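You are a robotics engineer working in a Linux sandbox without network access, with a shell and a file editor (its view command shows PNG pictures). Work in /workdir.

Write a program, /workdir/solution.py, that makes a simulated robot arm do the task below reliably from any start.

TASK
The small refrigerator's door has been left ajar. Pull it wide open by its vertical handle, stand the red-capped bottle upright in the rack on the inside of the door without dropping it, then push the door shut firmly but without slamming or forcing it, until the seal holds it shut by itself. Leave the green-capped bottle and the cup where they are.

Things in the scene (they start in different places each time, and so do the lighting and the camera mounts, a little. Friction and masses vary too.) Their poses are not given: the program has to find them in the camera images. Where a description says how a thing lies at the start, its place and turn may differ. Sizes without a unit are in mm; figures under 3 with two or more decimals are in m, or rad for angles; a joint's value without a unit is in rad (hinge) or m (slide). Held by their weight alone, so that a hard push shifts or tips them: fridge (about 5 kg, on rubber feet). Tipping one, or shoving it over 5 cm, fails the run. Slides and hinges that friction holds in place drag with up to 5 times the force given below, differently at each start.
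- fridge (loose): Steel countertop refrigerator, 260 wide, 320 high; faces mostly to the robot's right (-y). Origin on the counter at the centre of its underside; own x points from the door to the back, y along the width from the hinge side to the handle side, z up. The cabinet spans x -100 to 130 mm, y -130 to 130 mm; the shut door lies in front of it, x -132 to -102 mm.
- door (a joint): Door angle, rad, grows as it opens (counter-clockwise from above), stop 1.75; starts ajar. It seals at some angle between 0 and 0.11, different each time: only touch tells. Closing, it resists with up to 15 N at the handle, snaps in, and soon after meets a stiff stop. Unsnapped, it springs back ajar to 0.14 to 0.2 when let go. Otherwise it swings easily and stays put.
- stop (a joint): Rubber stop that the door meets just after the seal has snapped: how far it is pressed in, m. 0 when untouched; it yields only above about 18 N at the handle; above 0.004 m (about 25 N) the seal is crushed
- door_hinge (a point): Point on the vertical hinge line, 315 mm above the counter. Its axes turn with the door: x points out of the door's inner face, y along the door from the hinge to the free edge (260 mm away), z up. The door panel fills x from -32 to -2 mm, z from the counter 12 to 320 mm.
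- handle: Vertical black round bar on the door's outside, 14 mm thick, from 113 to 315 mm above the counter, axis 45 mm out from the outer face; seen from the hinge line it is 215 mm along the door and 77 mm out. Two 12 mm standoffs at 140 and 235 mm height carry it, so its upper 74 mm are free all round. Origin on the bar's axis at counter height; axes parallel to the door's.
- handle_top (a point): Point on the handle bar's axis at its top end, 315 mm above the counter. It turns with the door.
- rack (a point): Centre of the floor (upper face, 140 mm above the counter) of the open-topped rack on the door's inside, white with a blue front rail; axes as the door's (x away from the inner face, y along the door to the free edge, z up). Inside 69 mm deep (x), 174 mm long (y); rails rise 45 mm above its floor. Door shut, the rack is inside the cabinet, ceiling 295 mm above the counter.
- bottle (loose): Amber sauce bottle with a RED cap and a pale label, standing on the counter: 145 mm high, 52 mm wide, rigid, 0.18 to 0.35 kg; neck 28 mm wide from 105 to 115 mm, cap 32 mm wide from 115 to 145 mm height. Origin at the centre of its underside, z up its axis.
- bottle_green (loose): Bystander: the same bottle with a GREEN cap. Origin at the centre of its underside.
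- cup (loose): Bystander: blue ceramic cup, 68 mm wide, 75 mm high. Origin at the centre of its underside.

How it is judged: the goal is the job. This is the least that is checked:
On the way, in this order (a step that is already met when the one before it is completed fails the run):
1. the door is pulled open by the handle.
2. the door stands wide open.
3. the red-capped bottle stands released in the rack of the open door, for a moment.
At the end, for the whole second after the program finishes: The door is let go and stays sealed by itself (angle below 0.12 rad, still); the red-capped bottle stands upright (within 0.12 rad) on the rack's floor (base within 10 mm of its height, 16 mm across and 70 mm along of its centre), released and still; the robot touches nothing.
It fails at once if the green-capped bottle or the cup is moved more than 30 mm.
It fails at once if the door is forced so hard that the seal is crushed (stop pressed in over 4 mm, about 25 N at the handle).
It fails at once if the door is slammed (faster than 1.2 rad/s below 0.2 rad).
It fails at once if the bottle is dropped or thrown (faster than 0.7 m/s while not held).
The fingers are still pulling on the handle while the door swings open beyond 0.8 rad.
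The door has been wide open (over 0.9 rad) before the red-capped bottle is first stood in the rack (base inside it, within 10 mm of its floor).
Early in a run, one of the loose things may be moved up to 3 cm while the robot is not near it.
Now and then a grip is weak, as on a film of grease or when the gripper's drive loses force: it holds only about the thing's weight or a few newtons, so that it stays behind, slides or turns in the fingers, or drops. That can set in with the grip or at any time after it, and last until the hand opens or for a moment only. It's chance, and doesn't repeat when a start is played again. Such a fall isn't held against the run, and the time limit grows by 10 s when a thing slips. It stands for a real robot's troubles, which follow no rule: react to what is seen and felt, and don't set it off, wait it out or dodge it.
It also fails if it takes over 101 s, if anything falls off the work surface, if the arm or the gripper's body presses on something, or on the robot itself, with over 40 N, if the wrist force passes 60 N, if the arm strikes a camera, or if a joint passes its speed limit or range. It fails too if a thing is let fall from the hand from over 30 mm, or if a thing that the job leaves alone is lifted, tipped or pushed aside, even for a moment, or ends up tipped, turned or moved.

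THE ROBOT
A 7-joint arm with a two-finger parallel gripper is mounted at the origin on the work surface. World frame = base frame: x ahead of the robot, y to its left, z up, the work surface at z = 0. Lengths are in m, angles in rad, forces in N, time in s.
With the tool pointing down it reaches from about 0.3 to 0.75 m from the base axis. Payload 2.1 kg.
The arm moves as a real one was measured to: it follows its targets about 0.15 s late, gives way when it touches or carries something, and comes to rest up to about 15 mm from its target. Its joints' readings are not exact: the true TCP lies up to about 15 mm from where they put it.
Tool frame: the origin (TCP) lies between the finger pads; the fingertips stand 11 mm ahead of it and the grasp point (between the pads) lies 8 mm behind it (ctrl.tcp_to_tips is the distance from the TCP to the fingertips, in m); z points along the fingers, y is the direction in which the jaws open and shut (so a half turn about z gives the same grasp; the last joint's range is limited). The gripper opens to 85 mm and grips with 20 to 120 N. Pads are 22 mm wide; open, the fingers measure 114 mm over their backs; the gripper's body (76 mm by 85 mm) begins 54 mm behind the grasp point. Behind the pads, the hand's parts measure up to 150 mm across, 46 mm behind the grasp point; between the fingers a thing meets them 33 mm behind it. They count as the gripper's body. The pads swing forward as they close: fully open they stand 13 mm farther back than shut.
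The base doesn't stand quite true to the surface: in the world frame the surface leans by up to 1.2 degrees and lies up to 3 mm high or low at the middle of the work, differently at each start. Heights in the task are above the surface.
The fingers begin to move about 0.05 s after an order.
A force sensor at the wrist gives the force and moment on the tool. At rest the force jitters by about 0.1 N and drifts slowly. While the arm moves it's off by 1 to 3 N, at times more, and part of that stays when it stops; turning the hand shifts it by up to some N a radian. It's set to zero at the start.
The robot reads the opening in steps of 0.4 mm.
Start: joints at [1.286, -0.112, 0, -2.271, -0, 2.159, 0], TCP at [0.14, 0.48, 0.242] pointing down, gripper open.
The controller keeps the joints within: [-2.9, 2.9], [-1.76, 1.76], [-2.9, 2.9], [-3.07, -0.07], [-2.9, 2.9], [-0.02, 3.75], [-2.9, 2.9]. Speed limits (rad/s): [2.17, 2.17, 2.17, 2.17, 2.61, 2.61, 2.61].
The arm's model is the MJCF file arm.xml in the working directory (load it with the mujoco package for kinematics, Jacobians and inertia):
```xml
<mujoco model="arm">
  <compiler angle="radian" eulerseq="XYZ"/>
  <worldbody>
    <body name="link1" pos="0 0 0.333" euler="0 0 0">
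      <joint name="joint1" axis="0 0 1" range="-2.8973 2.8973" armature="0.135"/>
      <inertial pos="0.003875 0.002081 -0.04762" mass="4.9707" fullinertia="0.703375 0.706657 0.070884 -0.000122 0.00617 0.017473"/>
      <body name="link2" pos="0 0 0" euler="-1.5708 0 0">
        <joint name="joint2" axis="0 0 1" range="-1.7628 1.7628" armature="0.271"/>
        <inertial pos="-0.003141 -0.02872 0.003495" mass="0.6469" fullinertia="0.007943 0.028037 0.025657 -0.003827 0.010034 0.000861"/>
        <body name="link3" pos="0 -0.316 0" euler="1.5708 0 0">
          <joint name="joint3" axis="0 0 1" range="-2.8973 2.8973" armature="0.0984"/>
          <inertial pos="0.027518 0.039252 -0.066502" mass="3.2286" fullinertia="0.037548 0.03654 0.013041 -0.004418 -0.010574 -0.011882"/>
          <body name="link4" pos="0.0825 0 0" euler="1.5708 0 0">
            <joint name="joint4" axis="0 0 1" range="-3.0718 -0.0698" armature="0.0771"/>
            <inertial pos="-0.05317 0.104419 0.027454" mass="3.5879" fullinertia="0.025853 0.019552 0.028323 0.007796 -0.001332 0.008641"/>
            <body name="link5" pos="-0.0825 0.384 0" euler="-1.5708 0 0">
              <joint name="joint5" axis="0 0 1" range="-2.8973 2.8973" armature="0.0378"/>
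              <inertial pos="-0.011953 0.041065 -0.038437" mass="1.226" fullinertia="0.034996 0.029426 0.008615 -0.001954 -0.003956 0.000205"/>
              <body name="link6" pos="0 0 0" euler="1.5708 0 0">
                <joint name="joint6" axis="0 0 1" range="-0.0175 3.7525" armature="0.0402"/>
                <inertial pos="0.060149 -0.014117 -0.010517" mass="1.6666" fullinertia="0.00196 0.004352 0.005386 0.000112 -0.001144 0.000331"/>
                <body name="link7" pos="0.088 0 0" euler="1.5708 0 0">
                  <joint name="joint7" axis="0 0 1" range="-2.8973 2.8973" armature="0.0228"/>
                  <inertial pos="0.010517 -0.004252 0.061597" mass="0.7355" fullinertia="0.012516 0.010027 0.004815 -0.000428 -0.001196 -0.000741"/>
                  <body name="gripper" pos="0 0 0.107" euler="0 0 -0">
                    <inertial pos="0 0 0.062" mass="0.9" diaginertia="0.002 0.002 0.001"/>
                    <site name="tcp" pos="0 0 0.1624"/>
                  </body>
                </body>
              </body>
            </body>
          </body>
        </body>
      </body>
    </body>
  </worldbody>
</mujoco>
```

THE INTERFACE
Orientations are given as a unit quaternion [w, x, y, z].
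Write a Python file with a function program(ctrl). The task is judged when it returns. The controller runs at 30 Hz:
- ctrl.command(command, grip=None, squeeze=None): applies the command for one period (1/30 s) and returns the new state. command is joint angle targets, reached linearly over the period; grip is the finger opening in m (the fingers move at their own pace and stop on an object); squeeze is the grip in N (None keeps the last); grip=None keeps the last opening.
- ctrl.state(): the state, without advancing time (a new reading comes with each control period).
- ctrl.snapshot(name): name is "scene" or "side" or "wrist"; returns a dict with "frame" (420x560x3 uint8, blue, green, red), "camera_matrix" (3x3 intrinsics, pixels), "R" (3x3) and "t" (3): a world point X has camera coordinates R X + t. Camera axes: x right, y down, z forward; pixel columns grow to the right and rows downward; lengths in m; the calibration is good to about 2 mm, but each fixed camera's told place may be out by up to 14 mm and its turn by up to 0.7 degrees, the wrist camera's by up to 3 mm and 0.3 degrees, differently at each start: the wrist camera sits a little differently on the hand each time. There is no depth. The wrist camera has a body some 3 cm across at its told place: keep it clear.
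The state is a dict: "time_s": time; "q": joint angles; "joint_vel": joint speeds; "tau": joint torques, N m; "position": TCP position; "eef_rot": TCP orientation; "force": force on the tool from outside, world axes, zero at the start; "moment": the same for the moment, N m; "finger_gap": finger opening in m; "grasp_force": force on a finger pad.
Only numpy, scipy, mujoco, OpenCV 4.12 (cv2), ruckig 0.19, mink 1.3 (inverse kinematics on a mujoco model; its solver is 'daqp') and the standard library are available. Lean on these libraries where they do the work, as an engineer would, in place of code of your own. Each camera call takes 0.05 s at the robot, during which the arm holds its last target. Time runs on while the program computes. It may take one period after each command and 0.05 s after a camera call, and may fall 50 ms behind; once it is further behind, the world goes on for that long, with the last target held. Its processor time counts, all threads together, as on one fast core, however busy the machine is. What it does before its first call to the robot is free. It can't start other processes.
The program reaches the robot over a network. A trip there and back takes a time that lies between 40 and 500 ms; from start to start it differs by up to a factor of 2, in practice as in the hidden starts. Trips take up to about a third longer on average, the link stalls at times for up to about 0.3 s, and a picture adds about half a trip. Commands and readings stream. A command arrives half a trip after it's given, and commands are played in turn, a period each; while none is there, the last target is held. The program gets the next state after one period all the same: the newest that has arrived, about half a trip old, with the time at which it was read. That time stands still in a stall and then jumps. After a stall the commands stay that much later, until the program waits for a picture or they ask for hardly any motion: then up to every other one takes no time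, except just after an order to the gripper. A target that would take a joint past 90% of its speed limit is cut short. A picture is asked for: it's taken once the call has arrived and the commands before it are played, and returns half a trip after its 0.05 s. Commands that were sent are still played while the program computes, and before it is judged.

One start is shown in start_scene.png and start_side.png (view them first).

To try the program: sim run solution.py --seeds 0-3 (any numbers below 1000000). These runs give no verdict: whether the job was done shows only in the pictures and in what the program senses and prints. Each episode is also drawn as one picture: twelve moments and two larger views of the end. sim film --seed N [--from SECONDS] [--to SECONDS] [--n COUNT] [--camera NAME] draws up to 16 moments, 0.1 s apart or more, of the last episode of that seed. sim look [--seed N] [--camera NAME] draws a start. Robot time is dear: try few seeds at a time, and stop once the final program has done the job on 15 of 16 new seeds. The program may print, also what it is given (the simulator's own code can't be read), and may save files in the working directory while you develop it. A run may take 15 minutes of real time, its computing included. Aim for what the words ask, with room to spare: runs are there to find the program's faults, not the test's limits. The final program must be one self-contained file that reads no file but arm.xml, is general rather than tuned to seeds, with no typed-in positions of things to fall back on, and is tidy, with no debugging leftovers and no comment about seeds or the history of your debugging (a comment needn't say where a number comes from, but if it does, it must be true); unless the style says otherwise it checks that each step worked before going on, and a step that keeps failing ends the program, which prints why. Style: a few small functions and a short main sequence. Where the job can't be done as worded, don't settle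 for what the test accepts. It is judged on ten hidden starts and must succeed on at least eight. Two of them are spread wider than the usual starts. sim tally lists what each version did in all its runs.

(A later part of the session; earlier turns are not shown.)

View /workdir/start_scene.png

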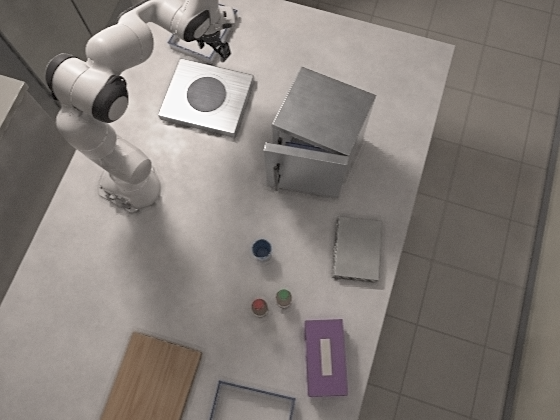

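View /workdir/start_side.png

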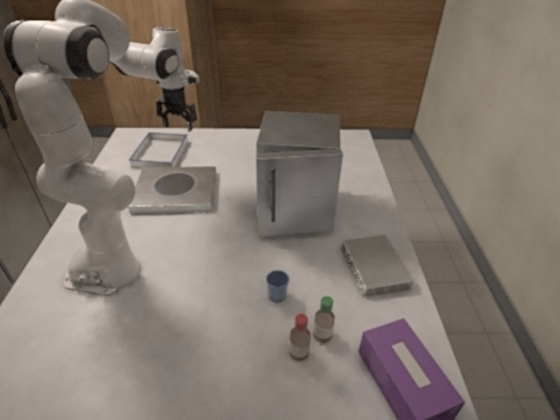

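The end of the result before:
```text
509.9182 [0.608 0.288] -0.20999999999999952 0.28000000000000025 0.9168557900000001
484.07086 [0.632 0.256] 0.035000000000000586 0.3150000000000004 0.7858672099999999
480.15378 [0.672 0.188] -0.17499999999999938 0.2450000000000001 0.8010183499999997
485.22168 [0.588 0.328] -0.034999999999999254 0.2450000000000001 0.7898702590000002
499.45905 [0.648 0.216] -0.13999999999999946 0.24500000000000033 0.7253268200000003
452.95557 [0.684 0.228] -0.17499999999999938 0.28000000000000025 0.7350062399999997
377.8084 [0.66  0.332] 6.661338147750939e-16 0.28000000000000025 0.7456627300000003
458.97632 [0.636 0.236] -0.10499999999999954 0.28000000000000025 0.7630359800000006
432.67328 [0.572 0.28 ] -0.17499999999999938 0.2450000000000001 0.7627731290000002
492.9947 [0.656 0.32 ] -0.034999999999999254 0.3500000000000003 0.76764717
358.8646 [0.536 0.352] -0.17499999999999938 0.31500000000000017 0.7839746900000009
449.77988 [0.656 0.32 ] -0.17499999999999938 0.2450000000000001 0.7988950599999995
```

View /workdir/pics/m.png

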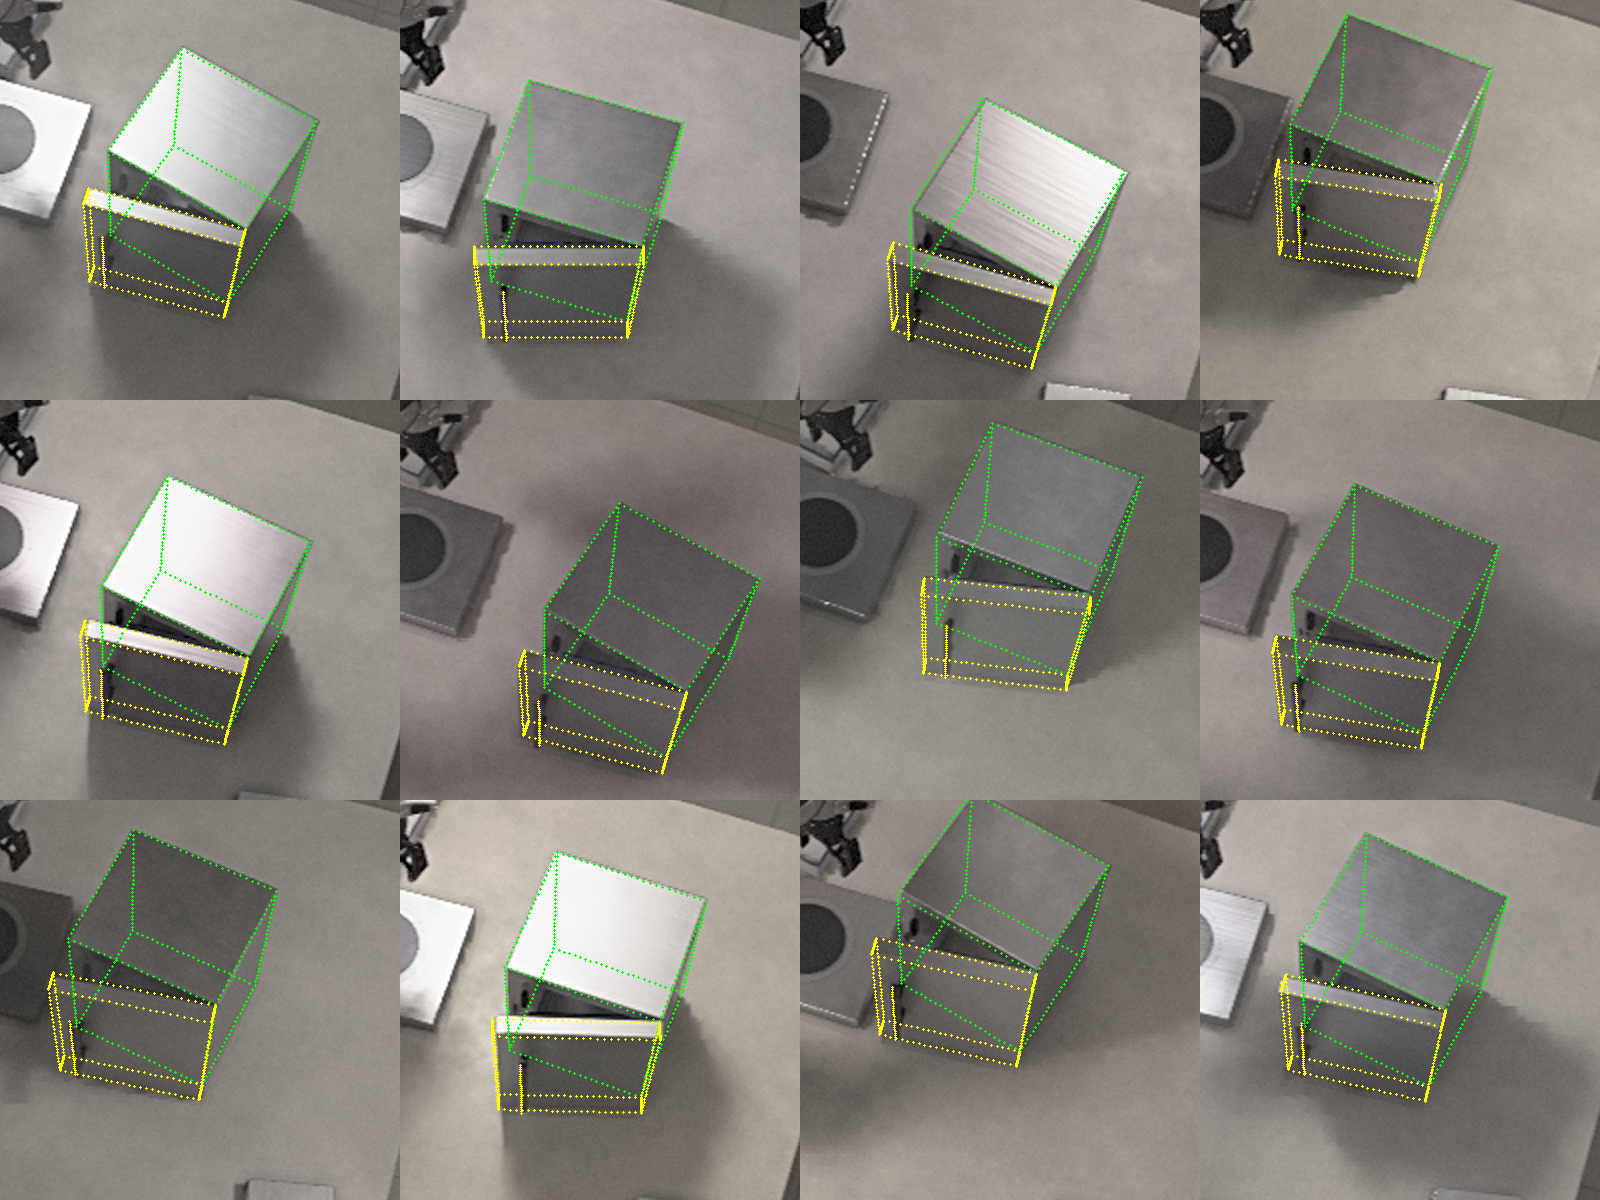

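```bash
cd /workdir; cat > mot.py <<'E'
import mink, mujoco, ruckig
from scipy.interpolate import CubicSpline
from scipy.spatial.transform import Rotation, Slerp
DT=1/30
class Failure(Exception): pass
def hand(yaw, lean=0.0):
    return rot_z(yaw) @ Rotation.from_euler("y", -lean).as_matrix() @ np.diag([1.0,-1,-1])
class Arm:
    def __init__(self, ctrl):
        self.ctrl=ctrl
        self.model=mujoco.MjModel.from_xml_path("arm.xml")
        self.model.jnt_range[:]+= [0.06,-0.06]
        self.config=mink.Configuration(self.model)
        self.task=mink.FrameTask("tcp","site",1.0,0.3,lm_damping=1e-3)
        self.posture=mink.PostureTask(self.model,[0,0,0.01,0,0,0,0]); self.posture.set_target(np.zeros(7))
        self.limits=[mink.ConfigurationLimit(self.model)]
        self.state=ctrl.state(); self.q=self.state["q"].copy(); self.bias=np.zeros(7); self.log=[]
    def pose(self,q=None):
        self.config.update(self.q if q is None else q)
        T=self.config.get_transform_frame_to_world("tcp","site")
        return T.translation(),T.rotation().as_matrix()
    def solve(self,p,R,q):
        self.config.update(q)
        self.task.set_target(mink.SE3.from_rotation_and_translation(mink.SO3.from_matrix(R),p))
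        for _ in range(20):
            self.config.integrate_inplace(mink.solve_ik(self.config,[self.task,self.posture],1.0,"daqp",1e-6,limits=self.limits),1.0)
            if np.linalg.norm(self.task.compute_error(self.config))<3e-4: return self.config.q
        raise Failure("pose out of reach")
    def step(self,grip=None,squeeze=None):
        self.state=self.ctrl.command(self.q+self.bias,grip,squeeze)
        self.log.append((self.q.copy(),self.bias.copy(),self.state))
    def wait(self,t,**k):
        for _ in range(round(t/DT)): self.step(**k)
    def move(self,p,R,speed=0.3):
        p0,R0=self.pose(); sl=Slerp([0,1],Rotation.from_matrix([R0,R]))
        s=np.linspace(0,1,10); qs=[self.q]
        for u in s[1:]: qs.append(self.solve(p0+u*(p-p0),sl(u).as_matrix(),qs[-1]))
        sp=CubicSpline(s,qs)
        v=1/max(np.linalg.norm(p-p0)/speed,np.abs(sp(s,1)).max()/1.2,0.1)
        i=ruckig.InputParameter(1); i.target_position=[1.0]; i.max_velocity=[v]; i.max_acceleration=[v/0.35]; i.max_jerk=[v/0.35/0.2]
        tr=ruckig.Trajectory(1); ruckig.Ruckig(1).calculate(i,tr)
        for t in np.arange(DT,tr.duration+DT,DT):
            self.q=sp(tr.at_time(min(t,tr.duration))[0][0]); self.step()
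E
cat > ex1.py <<'E'
import pickle,time
def program(ctrl):
    arm=Arm(ctrl); shots={}
    shots['scene']=ctrl.snapshot('scene')
    _,f=search_fridge(View(shots['scene']))
    p,R=arm.pose(); arm.move(np.array([p[0],p[1],0.47]),R)
    D=lambda v: f[:3]+rot_z(f[4])@v
    for n,pos,yaw in (('a',[0.0,0.15,0.50],0),('b',[-0.03,0.19,0.46],-0.44),('c',[-0.077,0.215,0.39],-0.44)):
        arm.move(D(pos),hand(f[4]+yaw)); arm.wait(0.8)
        for k in range(3):
            print(n,(arm.state['position']-arm.pose()[0]).round(4),(arm.state['q']-arm.q).round(4),arm.state['force'].round(1))
            arm.bias+=arm.q-arm.state['q']; arm.wait(0.7)
        shots[n]=ctrl.snapshot('wrist')
    arm.wait(1,grip=0.05); shots['d']=ctrl.snapshot('wrist')
    pickle.dump((f,shots,arm.log),open(f'data/e{time.time_ns()}.pkl','wb'))
E
cat vis.py mot.py ex1.py > t.py; sim run t.py --seeds 5-6; python - <<'E'
import pickle,glob
from vis import *
rows=[]
for f in sorted(glob.glob('data/e*.pkl')):
    p,s,l=pickle.load(open(f,'rb'))
    rows.append(np.vstack([s[n]['frame'] for n in 'abd']))
cv2.imwrite('pics/m.png',np.hstack(rows))
E
```

View /workdir/pics/m.png

```text
seed 5: ran (18.4 s, 0.75 s of it while the program computed)
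  peaks (forces smoothed over 0.04 s; joint_speed as a share of its limit): {'wrist_N': 2.02, 'joint_speed': 0.34}
  printed:
    a [ 0.0017  0.002  -0.0035] [ 0.0169 -0.0112 -0.0144 -0.0264 -0.0001  0.0306  0.0191] [ 0.1 -0.3  0.2]
    a [-0.0006 -0.0007 -0.0002] [ 0.0026 -0.0041 -0.0032 -0.0058 -0.0002  0.0029 -0.0003] [-0.1 -0.6  0. ]
    a [ 0.0001  0.     -0.    ] [ 0.0004  0.0006 -0.0003  0.0007 -0.0001 -0.0005 -0.0004] [ 0.2 -0.2  0.2]
    b [-0.0013 -0.0012  0.0041] [-0.002   0.0369  0.0006  0.0593 -0.0001 -0.0665 -0.0404] [-0.  -0.1  0.3]
    b [-0.0001 -0.0002  0.0005] [-0.002   0.0008  0.0017  0.0023 -0.     -0.0027 -0.0003] [ 0.2 -0.3 -0. ]
    b [ 0.0004 -0.0001 -0.0007] [-0.0021  0.0006  0.0017 -0.0012 -0.0001  0.0019  0.0003] [ 0.2 -0.   0.1]
    c [-0.0012  0.0003 -0.0012] [-0.001  -0.003   0.0024 -0.0057 -0.      0.0024  0.0402] [ 0.2 -0.3 -0.1]
    c [-0.0007  0.0004 -0.001 ] [-0.0011 -0.003   0.0024 -0.0057  0.      0.0042  0.0018] [ 0.3 -0.3 -0.2]
    c [-0.0007  0.0004 -0.001 ] [-0.0011 -0.003   0.0024 -0.0058 -0.      0.0043  0.0002] [ 0.3 -0.3  0.2]
seed 6: ran (18.92 s, 0.87 s of it while the program computed)
  peaks (forces smoothed over 0.04 s; joint_speed as a share of its limit): {'wrist_N': 2.05, 'joint_speed': 0.37}
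  printed:
    a [ 0.0016  0.0021 -0.0036] [ 0.0171 -0.0111 -0.0144 -0.0264 -0.0001  0.0305  0.0192] [-0.7 -0.2  0.1]
    a [-0.0006 -0.0008  0.0002] [ 0.0025 -0.0046 -0.0033 -0.0054 -0.0001  0.0027 -0.0003] [-0.6  0.4 -0.1]
    a [ 0.0002  0.0002 -0.0004] [ 0.0004  0.0013 -0.0002  0.0008 -0.0001 -0.0004 -0.0004] [-0.6  0.2 -0.1]
    b [-0.0014 -0.0014  0.0042] [-0.0023  0.0363  0.0007  0.0583 -0.0001 -0.0664 -0.0405] [-0.1 -0.1 -0.1]
    b [ 0.     -0.0002  0.0002] [-0.0023  0.0023  0.0019  0.0035 -0.0001 -0.0038 -0.0008] [-0.1  0.1  0.4]
    b [ 0.0006 -0.     -0.0005] [-0.0024  0.0007  0.0019 -0.0008 -0.0001  0.0023  0.0008] [-0.4 -0.1  0.3]
    c [-0.0014  0.0001 -0.001 ] [-0.0013 -0.0043  0.0024 -0.0066 -0.      0.0026  0.0402] [ 0.  -0.2 -0. ]
    c [-0.0009  0.0002 -0.0009] [-0.0013 -0.0043  0.0024 -0.0069  0.      0.0048  0.002 ] [-0.2  0.  -0.1]
    c [-0.0009  0.0003 -0.001 ] [-0.0013 -0.0042  0.0024 -0.0069 -0.0001  0.0049 -0.0004] [0.2 0.1 0.1]
seed 5 drawn, picture: /workdir/pics/film_14_5.png
seed 6 drawn, picture: /workdir/pics/film_14_6.png
2 run
```

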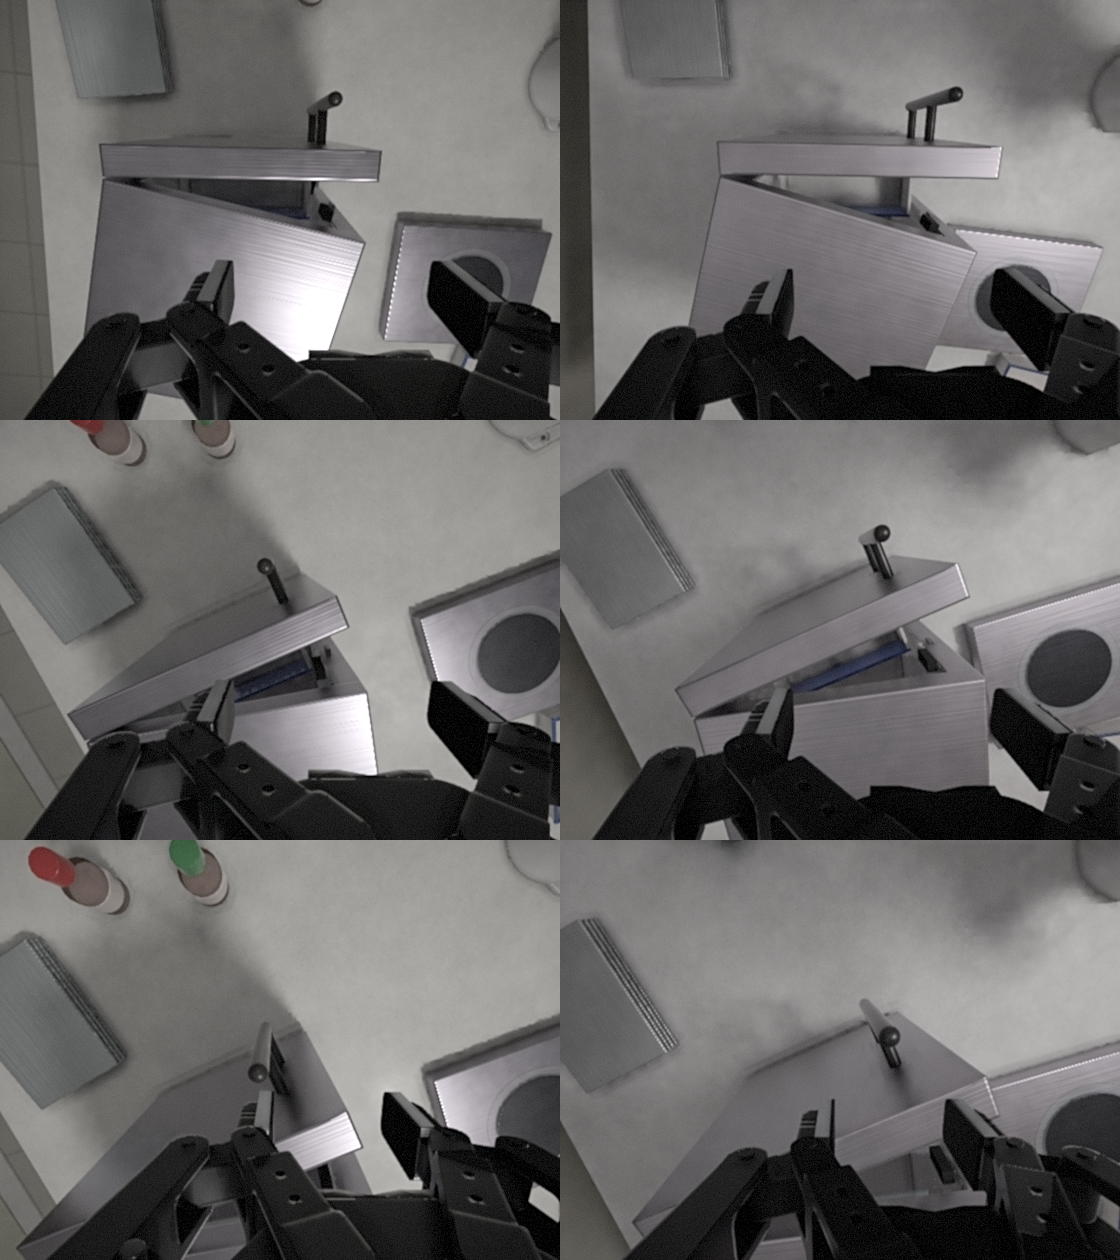

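```bash
cd /workdir; cat > ident.py <<'E'
import pickle,glob,numpy as np,mujoco
np.set_printoptions(precision=3,suppress=True,linewidth=170)
from scipy.optimize import least_squares
m=mujoco.MjModel.from_xml_path('arm.xml');d=mujoco.MjData(m)
for f in sorted(glob.glob('data/e*.pkl')):
    p,s,l=pickle.load(open(f,'rb'))
    qd=np.array([a[0] for a in l]);b=np.array([a[1] for a in l]);q=np.array([a[2]['q'] for a in l]);t=np.array([a[2]['time_s'] for a in l]);v=np.array([a[2]['joint_vel'] for a in l]);tau=np.array([a[2]['tau'] for a in l])
    G=[];Js=[]
    for x in q:
        d.qpos=x;mujoco.mj_forward(m,d);G.append(d.qfrc_bias.copy());J=np.zeros((6,7));mujoco.mj_jacSite(m,d,J[:3],J[3:],0);Js.append(J)
    G=np.array(G);Js=np.array(Js)
    if f==sorted(glob.glob('data/e*.pkl'))[0]:
      for i in range(0,len(l),5): print(i,round(t[i],2),(qd+b-q)[i],(tau-G)[i].round(1),v[i].round(2))
    print(np.unique(np.diff(t).round(3),return_counts=True))
E
python ident.py
```

```text
0 0.98 [-0. -0.  0. -0.  0. -0. -0.] [-0.1 -1.2 -0.2  0.3  0.  -0.1 -0. ] [ 0. -0.  0. -0.  0. -0. -0.]
5 1.13 [ 0.    -0.007 -0.     0.008  0.    -0.015 -0.   ] [-0.2 -1.3 -0.2  0.3  0.   0.  -0.1] [ 0. -0. -0. -0.  0.  0.  0.]
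10 1.32 [ 0.    -0.034  0.     0.049  0.    -0.082 -0.   ] [-0.1 -1.4 -0.1  0.7 -0.  -0.  -0.1] [ 0.  0. -0.  0.  0.  0.  0.]
15 1.48 [ 0.    -0.067  0.     0.125  0.    -0.199 -0.   ] [-0.1 -5.7 -0.1  3.4 -0.  -1.  -0.1] [-0.   -0.03 -0.    0.14  0.   -0.05 -0.  ]
20 1.65 [ 0.    -0.065 -0.     0.185  0.    -0.267 -0.   ] [-0.1 -6.5 -0.1  3.4  0.  -1.  -0.1] [-0.   -0.22  0.    0.45  0.   -0.62 -0.  ]
25 1.81 [-0.    -0.02  -0.     0.229  0.    -0.275 -0.   ] [-0.  -2.6 -0.1  1.   0.1 -1.1 -0.1] [ 0.   -0.28  0.    0.58 -0.   -0.8  -0.  ]
30 1.98 [ 0.     0.029 -0.     0.238  0.    -0.243 -0.   ] [-0.  -1.  -0.2  0.7  0.  -1.1 -0.1] [ 0.   -0.13 -0.    0.64 -0.   -0.73 -0.  ]
35 2.15 [ 0.     0.045 -0.     0.166  0.    -0.16  -0.   ] [-0.  -0.2 -0.1  0.5 -0.  -1.1 -0. ] [-0.    0.    0.    0.66  0.   -0.63 -0.  ]
40 2.31 [-0.     0.042  0.     0.082  0.    -0.081 -0.   ] [-0.1  2.1 -0.2 -0.8  0.  -1.1 -0.1] [-0.    0.06  0.    0.42 -0.   -0.38 -0.  ]
45 2.48 [-0.011  0.02  -0.     0.032 -0.    -0.044 -0.016] [-0.1  0.1 -0.2  0.6 -0.1 -1.1 -0. ] [-0.    0.1  -0.    0.1  -0.   -0.07 -0.  ]
50 2.65 [-0.06  -0.02  -0.     0.001 -0.    -0.043 -0.088] [-1.  -2.5 -0.9  2.2 -0.1 -1.  -0.2] [ 0.    0.05 -0.    0.02 -0.   -0.01 -0.  ]
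55 2.82 [-0.141 -0.057  0.001 -0.031 -0.    -0.041 -0.21 ] [-3.6 -4.  -3.5  1.9 -0.7 -1.1 -0.6] [-0.17 -0.01 -0.02  0.01  0.   -0.07 -0.21]
60 2.98 [-0.194 -0.073  0.007 -0.048 -0.001 -0.032 -0.285] [-2.8 -4.7 -2.7  0.5 -0.7 -1.  -0.6] [-0.47 -0.1  -0.06  0.    0.   -0.14 -0.68]
65 3.15 [-0.2   -0.056  0.017 -0.041 -0.001 -0.018 -0.292] [-0.3 -3.3 -0.1 -0.6 -0.4 -1.1 -0.6] [-0.63 -0.18 -0.04 -0.09  0.   -0.08 -0.89]
70 3.31 [-0.208 -0.023  0.02  -0.008 -0.001 -0.019 -0.302] [-0.5 -2.4 -0.2 -0.3 -0.3 -0.9 -0.5] [-0.62 -0.13 -0.   -0.09  0.   -0.02 -0.88]
75 3.48 [-0.204  0.015  0.02   0.032 -0.001 -0.025 -0.295] [-0.9 -2.2 -0.7 -0.1 -0.5 -1.  -0.5] [-0.64 -0.02  0.    0.   -0.    0.   -0.89]
80 3.65 [-0.198  0.056  0.021  0.082 -0.001 -0.034 -0.289] [-0.8 -1.9 -0.6  1.8 -0.4 -0.5 -0.5] [-0.64  0.   -0.    0.   -0.   -0.   -0.9 ]
85 3.81 [-0.194  0.107  0.021  0.142 -0.    -0.047 -0.287] [-0.8  0.2 -0.5  1.8 -0.4 -0.3 -0.4] [-0.62  0.09 -0.    0.15 -0.   -0.   -0.87]
90 3.98 [-0.184  0.143  0.021  0.187 -0.    -0.062 -0.277] [-0.2 -0.3  0.7  1.7 -0.1 -0.5 -0.5] [-0.36  0.2   0.01  0.22 -0.    0.   -0.58]
95 4.14 [-0.16   0.147  0.021  0.197  0.    -0.074 -0.238] [-2.9 -0.  -2.1  1.8 -0.7 -0.7 -0.5] [-0.53  0.3   0.    0.36  0.    0.   -0.77]
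100 4.32 [-0.075  0.095  0.021  0.137  0.    -0.073 -0.118] [ 1.  -1.1  1.5  1.7  0.1 -0.9 -0.4] [-0.47  0.38  0.    0.45 -0.   -0.08 -0.67]
105 4.47 [-0.026  0.041  0.021  0.072  0.    -0.056 -0.042] [ 1.4 -2.8  2.6  1.9  0.4 -0.9 -0.4] [-0.16  0.27  0.    0.33 -0.   -0.11 -0.29]
110 4.65 [-0.017  0.013  0.019  0.035  0.    -0.039 -0.02 ] [-0.7 -2.3  0.8  2.   0.  -0.8 -0.5] [ 0.    0.06  0.04  0.1  -0.   -0.07 -0.01]
115 4.81 [-0.017  0.011  0.014  0.028  0.    -0.032 -0.02 ] [-1.5 -1.1 -0.1  1.6 -0.1 -0.7 -0.5] [-0.    0.    0.01  0.02  0.   -0.03 -0.  ]
120 4.97 [-0.017  0.011  0.014  0.027  0.    -0.031 -0.019] [-1.2 -1.2  0.1  1.8 -0.1 -0.7 -0.5] [ 0.  0.  0. -0.  0. -0. -0.]
125 5.14 [-0.017  0.011  0.014  0.026  0.    -0.031 -0.019] [-1.3 -1.1  0.1  1.7 -0.  -0.8 -0.5] [ 0.  0.  0.  0.  0. -0.  0.]
130 5.32 [-0.034  0.022  0.029  0.053  0.    -0.061 -0.038] [-1.3 -1.1  0.   1.8 -0.1 -0.8 -0.5] [ 0.01  0.   -0.   -0.   -0.    0.    0.  ]
135 5.48 [-0.032  0.022  0.028  0.051  0.    -0.056 -0.035] [-1.9 -1.8  0.1  2.9 -0.1 -0.8 -0.5] [-0.07  0.02  0.06  0.09  0.   -0.19 -0.13]
140 5.64 [-0.021  0.019  0.02   0.036  0.    -0.036 -0.021] [-1.  -0.1  0.5  1.3  0.  -0.7 -0.4] [-0.04  0.01  0.02  0.05  0.   -0.05 -0.04]
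145 5.82 [-0.02   0.016  0.018  0.032  0.    -0.033 -0.019] [-1.3 -0.9  0.3  1.9 -0.  -0.8 -0.5] [ 0.    0.02  0.01  0.    0.    0.   -0.  ]
150 5.97 [-0.022  0.019  0.021  0.038  0.    -0.036 -0.018] [-1.4 -1.1  0.3  1.9 -0.  -0.7 -0.5] [ 0.    0.    0.    0.   -0.   -0.01  0.  ]
155 6.13 [-0.022  0.019  0.021  0.037  0.    -0.036 -0.018] [-1.3 -0.8  0.3  1.9 -0.  -0.8 -0.5] [ 0.    0.    0.    0.01  0.   -0.   -0.  ]
160 6.31 [-0.02   0.017  0.018  0.033  0.    -0.034 -0.018] [-1.4 -0.8  0.2  1.8 -0.1 -0.7 -0.5] [-0.01  0.01  0.01  0.02 -0.   -0.01 -0.  ]
165 6.48 [-0.02   0.015  0.018  0.032  0.    -0.033 -0.018] [-1.3 -0.9  0.3  1.9 -0.  -0.8 -0.5] [-0.  0. -0.  0.  0. -0. -0.]
170 6.65 [-0.02   0.014  0.018  0.031  0.001 -0.032 -0.018] [-1.4 -0.8  0.3  1.8 -0.  -0.8 -0.5] [ 0.    0.    0.    0.   -0.01 -0.   -0.  ]
175 6.82 [-0.02   0.014  0.018  0.031  0.001 -0.032 -0.018] [-1.4 -0.9  0.3  1.9 -0.  -0.8 -0.5] [-0.  0.  0. -0. -0.  0. -0.]
180 6.98 [-0.02   0.014  0.018  0.031  0.001 -0.032 -0.018] [-1.3 -0.8  0.3  1.8  0.  -0.8 -0.5] [-0.  0.  0. -0.  0.  0.  0.]
185 7.15 [-0.02   0.014  0.018  0.031  0.001 -0.032 -0.018] [-1.3 -0.9  0.4  1.9 -0.1 -0.8 -0.5] [-0. -0. -0. -0.  0.  0. -0.]
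190 7.6 [-0.02   0.014  0.018  0.03   0.001 -0.032 -0.018] [-1.3 -0.9  0.3  1.9 -0.  -0.8 -0.5] [-0.  0. -0. -0. -0.  0.  0.]
195 7.76 [-0.022  0.003  0.018  0.011  0.001 -0.024  0.005] [-1.3 -0.9  0.3  1.8 -0.  -0.8 -0.5] [ 0.  0.  0. -0.  0. -0.  0.]
200 7.94 [-0.03  -0.045  0.018 -0.072  0.001  0.011  0.106] [-1.5 -0.9  0.1  1.2 -0.  -0.8 -0.2] [-0.01 -0.    0.    0.   -0.   -0.01 -0.  ]
205 8.1 [-0.039 -0.109  0.018 -0.179  0.001  0.059  0.242] [-1.6 -2.  -0.1 -1.  -0.1 -0.9  0.5] [-0.05 -0.   -0.   -0.06 -0.   -0.01  0.21]
210 8.27 [-0.038 -0.141  0.018 -0.218  0.001  0.09   0.271] [-1.3 -5.   0.  -0.1 -0.1  0.3  0.6] [-0.08 -0.19  0.   -0.4   0.   -0.    0.69]
215 8.43 [-0.028 -0.106  0.018 -0.155  0.001  0.091  0.172] [-1.1 -3.8  0.4  0.2 -0.   1.1  0.4] [-0.07 -0.34  0.   -0.55  0.    0.14  0.75]
220 8.6 [-0.019 -0.053  0.018 -0.073  0.001  0.062  0.072] [-0.9 -1.9  0.6  0.4  0.   1.1  0.4] [-0.02 -0.26 -0.   -0.38 -0.    0.17  0.41]
225 8.78 [-0.018 -0.025  0.018 -0.034  0.001  0.041  0.032] [-1.2 -1.7  0.3 -0.  -0.   1.   0.4] [ 0.   -0.06  0.01 -0.09  0.    0.07  0.1 ]
230 8.93 [-0.018 -0.022  0.017 -0.028  0.001  0.035  0.024] [-1.3 -2.4  0.2 -0.1  0.   0.9  0.5] [-0.    0.   -0.   -0.01 -0.    0.02  0.02]
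235 9.1 [-0.018 -0.022  0.017 -0.028  0.001  0.034  0.022] [-1.3 -2.4  0.2 -0.1  0.   1.   0.5] [-0.  0.  0.  0. -0.  0. -0.]
240 9.27 [-0.018 -0.022  0.017 -0.028  0.001  0.034  0.022] [-1.3 -2.4  0.2 -0.1 -0.   1.   0.5] [ 0. -0. -0. -0. -0. -0. -0.]
245 9.44 [-0.016 -0.059  0.017 -0.087  0.001  0.1    0.062] [-1.3 -2.3  0.2 -0.2  0.   1.   0.5] [-0. -0.  0. -0. -0. -0.  0.]
250 9.61 [-0.016 -0.055  0.017 -0.077  0.001  0.08   0.048] [-0.9 -3.3  0.6 -0.8  0.1  0.7  0.4] [ 0.   -0.11  0.   -0.25 -0.    0.4   0.24]
255 9.78 [-0.016 -0.035  0.016 -0.041  0.001  0.044  0.027] [-1.1 -2.9  0.2  0.4  0.1  1.   0.5] [-0.   -0.1   0.   -0.12 -0.    0.08  0.05]
260 9.93 [-0.016 -0.025  0.016 -0.031  0.001  0.038  0.023] [-1.1 -1.9  0.2 -0.3 -0.   0.9  0.5] [ 0.   -0.03  0.   -0.03 -0.    0.02  0.01]
265 10.1 [-0.014 -0.023  0.014 -0.031  0.001  0.038  0.022] [-1.1 -2.4  0.2 -0.1  0.   1.   0.5] [-0.    0.   -0.   -0.01  0.    0.01  0.  ]
270 10.28 [-0.014 -0.023  0.014 -0.03   0.001  0.036  0.022] [-0.9 -2.4  0.2 -0.3  0.1  1.   0.5] [ 0.   -0.    0.   -0.    0.    0.02  0.  ]
275 10.44 [-0.014 -0.023  0.014 -0.029  0.001  0.035  0.022] [-1.  -2.5  0.2 -0.1  0.   0.9  0.5] [ 0.    0.   -0.   -0.   -0.    0.01 -0.  ]
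280 10.6 [-0.014 -0.023  0.014 -0.029  0.001  0.034  0.022] [-1.  -2.5  0.2 -0.1  0.1  1.   0.5] [ 0.    0.    0.   -0.    0.    0.01  0.  ]
285 10.78 [-0.012 -0.024  0.012 -0.028  0.001  0.032  0.022] [-1.  -2.5  0.1 -0.1  0.   1.   0.5] [-0. -0.  0. -0.  0.  0. -0.]
290 10.94 [-0.012 -0.024  0.012 -0.028  0.001  0.032  0.022] [-1.  -2.7  0.1 -0.1  0.   1.   0.5] [-0.  0. -0. -0.  0. -0.  0.]
295 11.11 [-0.012 -0.024  0.012 -0.028  0.001  0.032  0.022] [-0.9 -2.7  0.1  0.   0.1  0.9  0.5] [-0.   -0.01  0.    0.    0.    0.   -0.  ]
300 11.28 [-0.012 -0.023  0.012 -0.028  0.001  0.032  0.022] [-0.8 -2.7  0.1  0.1  0.1  0.9  0.5] [-0.  0.  0. -0. -0. -0. -0.]
305 11.72 [-0.012 -0.023  0.012 -0.028  0.001  0.032  0.022] [-0.8 -2.7  0.1  0.   0.1  1.   0.5] [ 0.   -0.   -0.01 -0.   -0.   -0.    0.  ]
310 11.88 [-0.017 -0.033  0.012 -0.05   0.001  0.045  0.017] [-0.8 -2.7  0.1 -0.   0.1  0.9  0.5] [ 0. -0.  0. -0. -0.  0. -0.]
315 12.04 [-0.04  -0.072  0.012 -0.139  0.001  0.096 -0.007] [-1.3 -2.6 -0.2 -0.6 -0.   0.9  0.5] [ 0.   -0.    0.   -0.02  0.    0.    0.  ]
320 12.21 [-0.067 -0.111  0.012 -0.229  0.001  0.152 -0.039] [-2.2 -2.3 -1.3 -1.5 -0.3  0.8  0.1] [-0.09 -0.08  0.   -0.28 -0.    0.15  0.  ]
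325 12.38 [-0.065 -0.112  0.012 -0.219  0.001  0.152 -0.059] [-1.6 -3.1 -1.  -0.6 -0.4  1.  -0.5] [-0.2  -0.2  -0.   -0.62  0.    0.35 -0.08]
330 12.55 [-0.032 -0.075  0.012 -0.116  0.001  0.093 -0.037] [-0.4 -3.7  0.2  1.2 -0.1  1.1 -0.5] [-0.18 -0.24 -0.   -0.6  -0.    0.36 -0.16]
335 12.71 [-0.014 -0.042  0.012 -0.046  0.001  0.05  -0.02 ] [-0.1 -3.1  0.6  1.4 -0.   1.1 -0.5] [-0.04 -0.17  0.   -0.26 -0.    0.17 -0.04]
340 12.88 [-0.013 -0.024  0.012 -0.026  0.001  0.036 -0.018] [-0.6 -1.8  0.2 -0.1 -0.1  0.9 -0.5] [-0.   -0.06  0.   -0.03 -0.    0.03 -0.  ]
345 13.04 [-0.013 -0.021  0.012 -0.025  0.001  0.034 -0.018] [-0.6 -1.9  0.3 -0.3 -0.   1.  -0.5] [-0.   -0.    0.   -0.01  0.    0.01  0.  ]
350 13.22 [-0.013 -0.021  0.012 -0.023  0.001  0.032 -0.018] [-0.6 -2.1  0.3 -0.1 -0.1  1.  -0.5] [-0.    0.    0.   -0.   -0.01  0.    0.  ]
355 13.38 [-0.013 -0.021  0.012 -0.023  0.001  0.032 -0.018] [-0.6 -2.1  0.2 -0.1 -0.1  1.  -0.4] [ 0. -0. -0. -0. -0.  0. -0.]
360 13.54 [-0.012 -0.018  0.009 -0.017  0.001  0.03  -0.058] [-0.6 -2.1  0.3 -0.1 -0.1  1.  -0.5] [ 0. -0. -0. -0. -0. -0. -0.]
365 13.7 [-0.012 -0.018  0.009 -0.017  0.001  0.029 -0.041] [-0.9 -2.2 -0.2  0.5 -0.1  0.9 -0.5] [ 0.    0.    0.    0.   -0.    0.01 -0.21]
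370 13.88 [-0.012 -0.017  0.009 -0.017  0.001  0.028 -0.023] [-0.9 -2.2 -0.2  0.4 -0.1  1.  -0.5] [ 0.    0.    0.   -0.    0.    0.   -0.04]
375 14.05 [-0.012 -0.018  0.009 -0.017  0.001  0.028 -0.02 ] [-0.8 -2.2 -0.1  0.5 -0.1  1.  -0.5] [ 0.  0.  0.  0.  0. -0. -0.]
380 14.22 [-0.011 -0.015  0.007 -0.012  0.001  0.024 -0.021] [-0.8 -2.2 -0.1  0.5 -0.1  1.  -0.5] [-0.01 -0.    0.   -0.    0.   -0.   -0.  ]
385 14.38 [-0.011 -0.015  0.007 -0.012  0.001  0.023 -0.021] [-1.  -2.4 -0.5  1.  -0.1  1.  -0.5] [ 0.    0.   -0.    0.   -0.   -0.   -0.01]
390 14.54 [-0.011 -0.015  0.007 -0.012  0.001  0.023 -0.02 ] [-1.  -2.3 -0.5  0.9 -0.1  1.  -0.5] [-0.  0.  0.  0.  0.  0. -0.]
395 14.72 [-0.011 -0.015  0.007 -0.012  0.001  0.023 -0.02 ] [-1.  -2.3 -0.5  1.  -0.1  1.  -0.5] [-0.  0.  0. -0.  0.  0. -0.]
400 14.88 [-0.01  -0.012  0.004 -0.006  0.001  0.019 -0.02 ] [-1.1 -2.3 -0.5  1.1 -0.1  1.  -0.5] [-0.01  0.   -0.   -0.    0.   -0.    0.  ]
405 15.04 [-0.01  -0.012  0.004 -0.006  0.001  0.019 -0.02 ] [-1.2 -2.4 -0.9  1.6 -0.2  1.  -0.5] [-0. -0.  0. -0. -0.  0. -0.]
410 15.22 [-0.009 -0.012  0.004 -0.006  0.001  0.019 -0.02 ] [-1.2 -2.4 -0.9  1.6 -0.2  1.  -0.5] [-0. -0.  0.  0. -0.  0. -0.]
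415 15.38 [-0.009 -0.011  0.004 -0.006  0.001  0.019 -0.02 ] [-1.2 -2.4 -0.9  1.5 -0.2  1.  -0.5] [-0.  0.  0.  0. -0.  0.  0.]
420 15.82 [-0.009 -0.012  0.004 -0.006  0.001  0.019 -0.02 ] [-1.1 -2.4 -0.8  1.6 -0.2  1.  -0.5] [ 0.  0. -0.  0. -0. -0.  0.]
425 15.98 [-0.009 -0.011  0.004 -0.006  0.001  0.019 -0.02 ] [-1.2 -2.4 -0.8  1.6 -0.1  1.  -0.5] [ 0.  0.  0. -0. -0.  0.  0.]
430 16.14 [-0.009 -0.011  0.004 -0.006  0.001  0.019 -0.02 ] [-1.1 -2.4 -0.8  1.5 -0.2  1.  -0.6] [-0. -0.  0. -0. -0.  0.  0.]
435 16.31 [-0.009 -0.012  0.004 -0.006  0.001  0.019 -0.02 ] [-1.2 -2.4 -0.9  1.5 -0.2  1.1 -0.5] [-0. -0.  0. -0.  0.  0.  0.]
440 16.48 [-0.009 -0.011  0.004 -0.006  0.001  0.019 -0.02 ] [-1.2 -2.4 -0.8  1.5 -0.1  1.  -0.6] [ 0.   -0.   -0.   -0.    0.01  0.    0.  ]
445 16.65 [-0.009 -0.012  0.004 -0.006  0.001  0.019 -0.02 ] [-1.1 -2.4 -0.9  1.5 -0.1  1.  -0.5] [-0. -0.  0. -0.  0. -0.  0.]
(array([0.   , 0.017, 0.025, 0.033, 0.042, 0.05 , 0.1  , 0.117, 0.308, 0.317]), array([  4,  11, 113, 195, 107,  13,   1,   1,   1,   2]))
(array([0.   , 0.008, 0.017, 0.025, 0.033, 0.042, 0.05 , 0.058, 0.183, 0.258, 0.392, 0.4  , 0.408]), array([  6,   1,  16,  95, 224,  78,  16,   5,   1,   1,   1,   1,   1]))
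```

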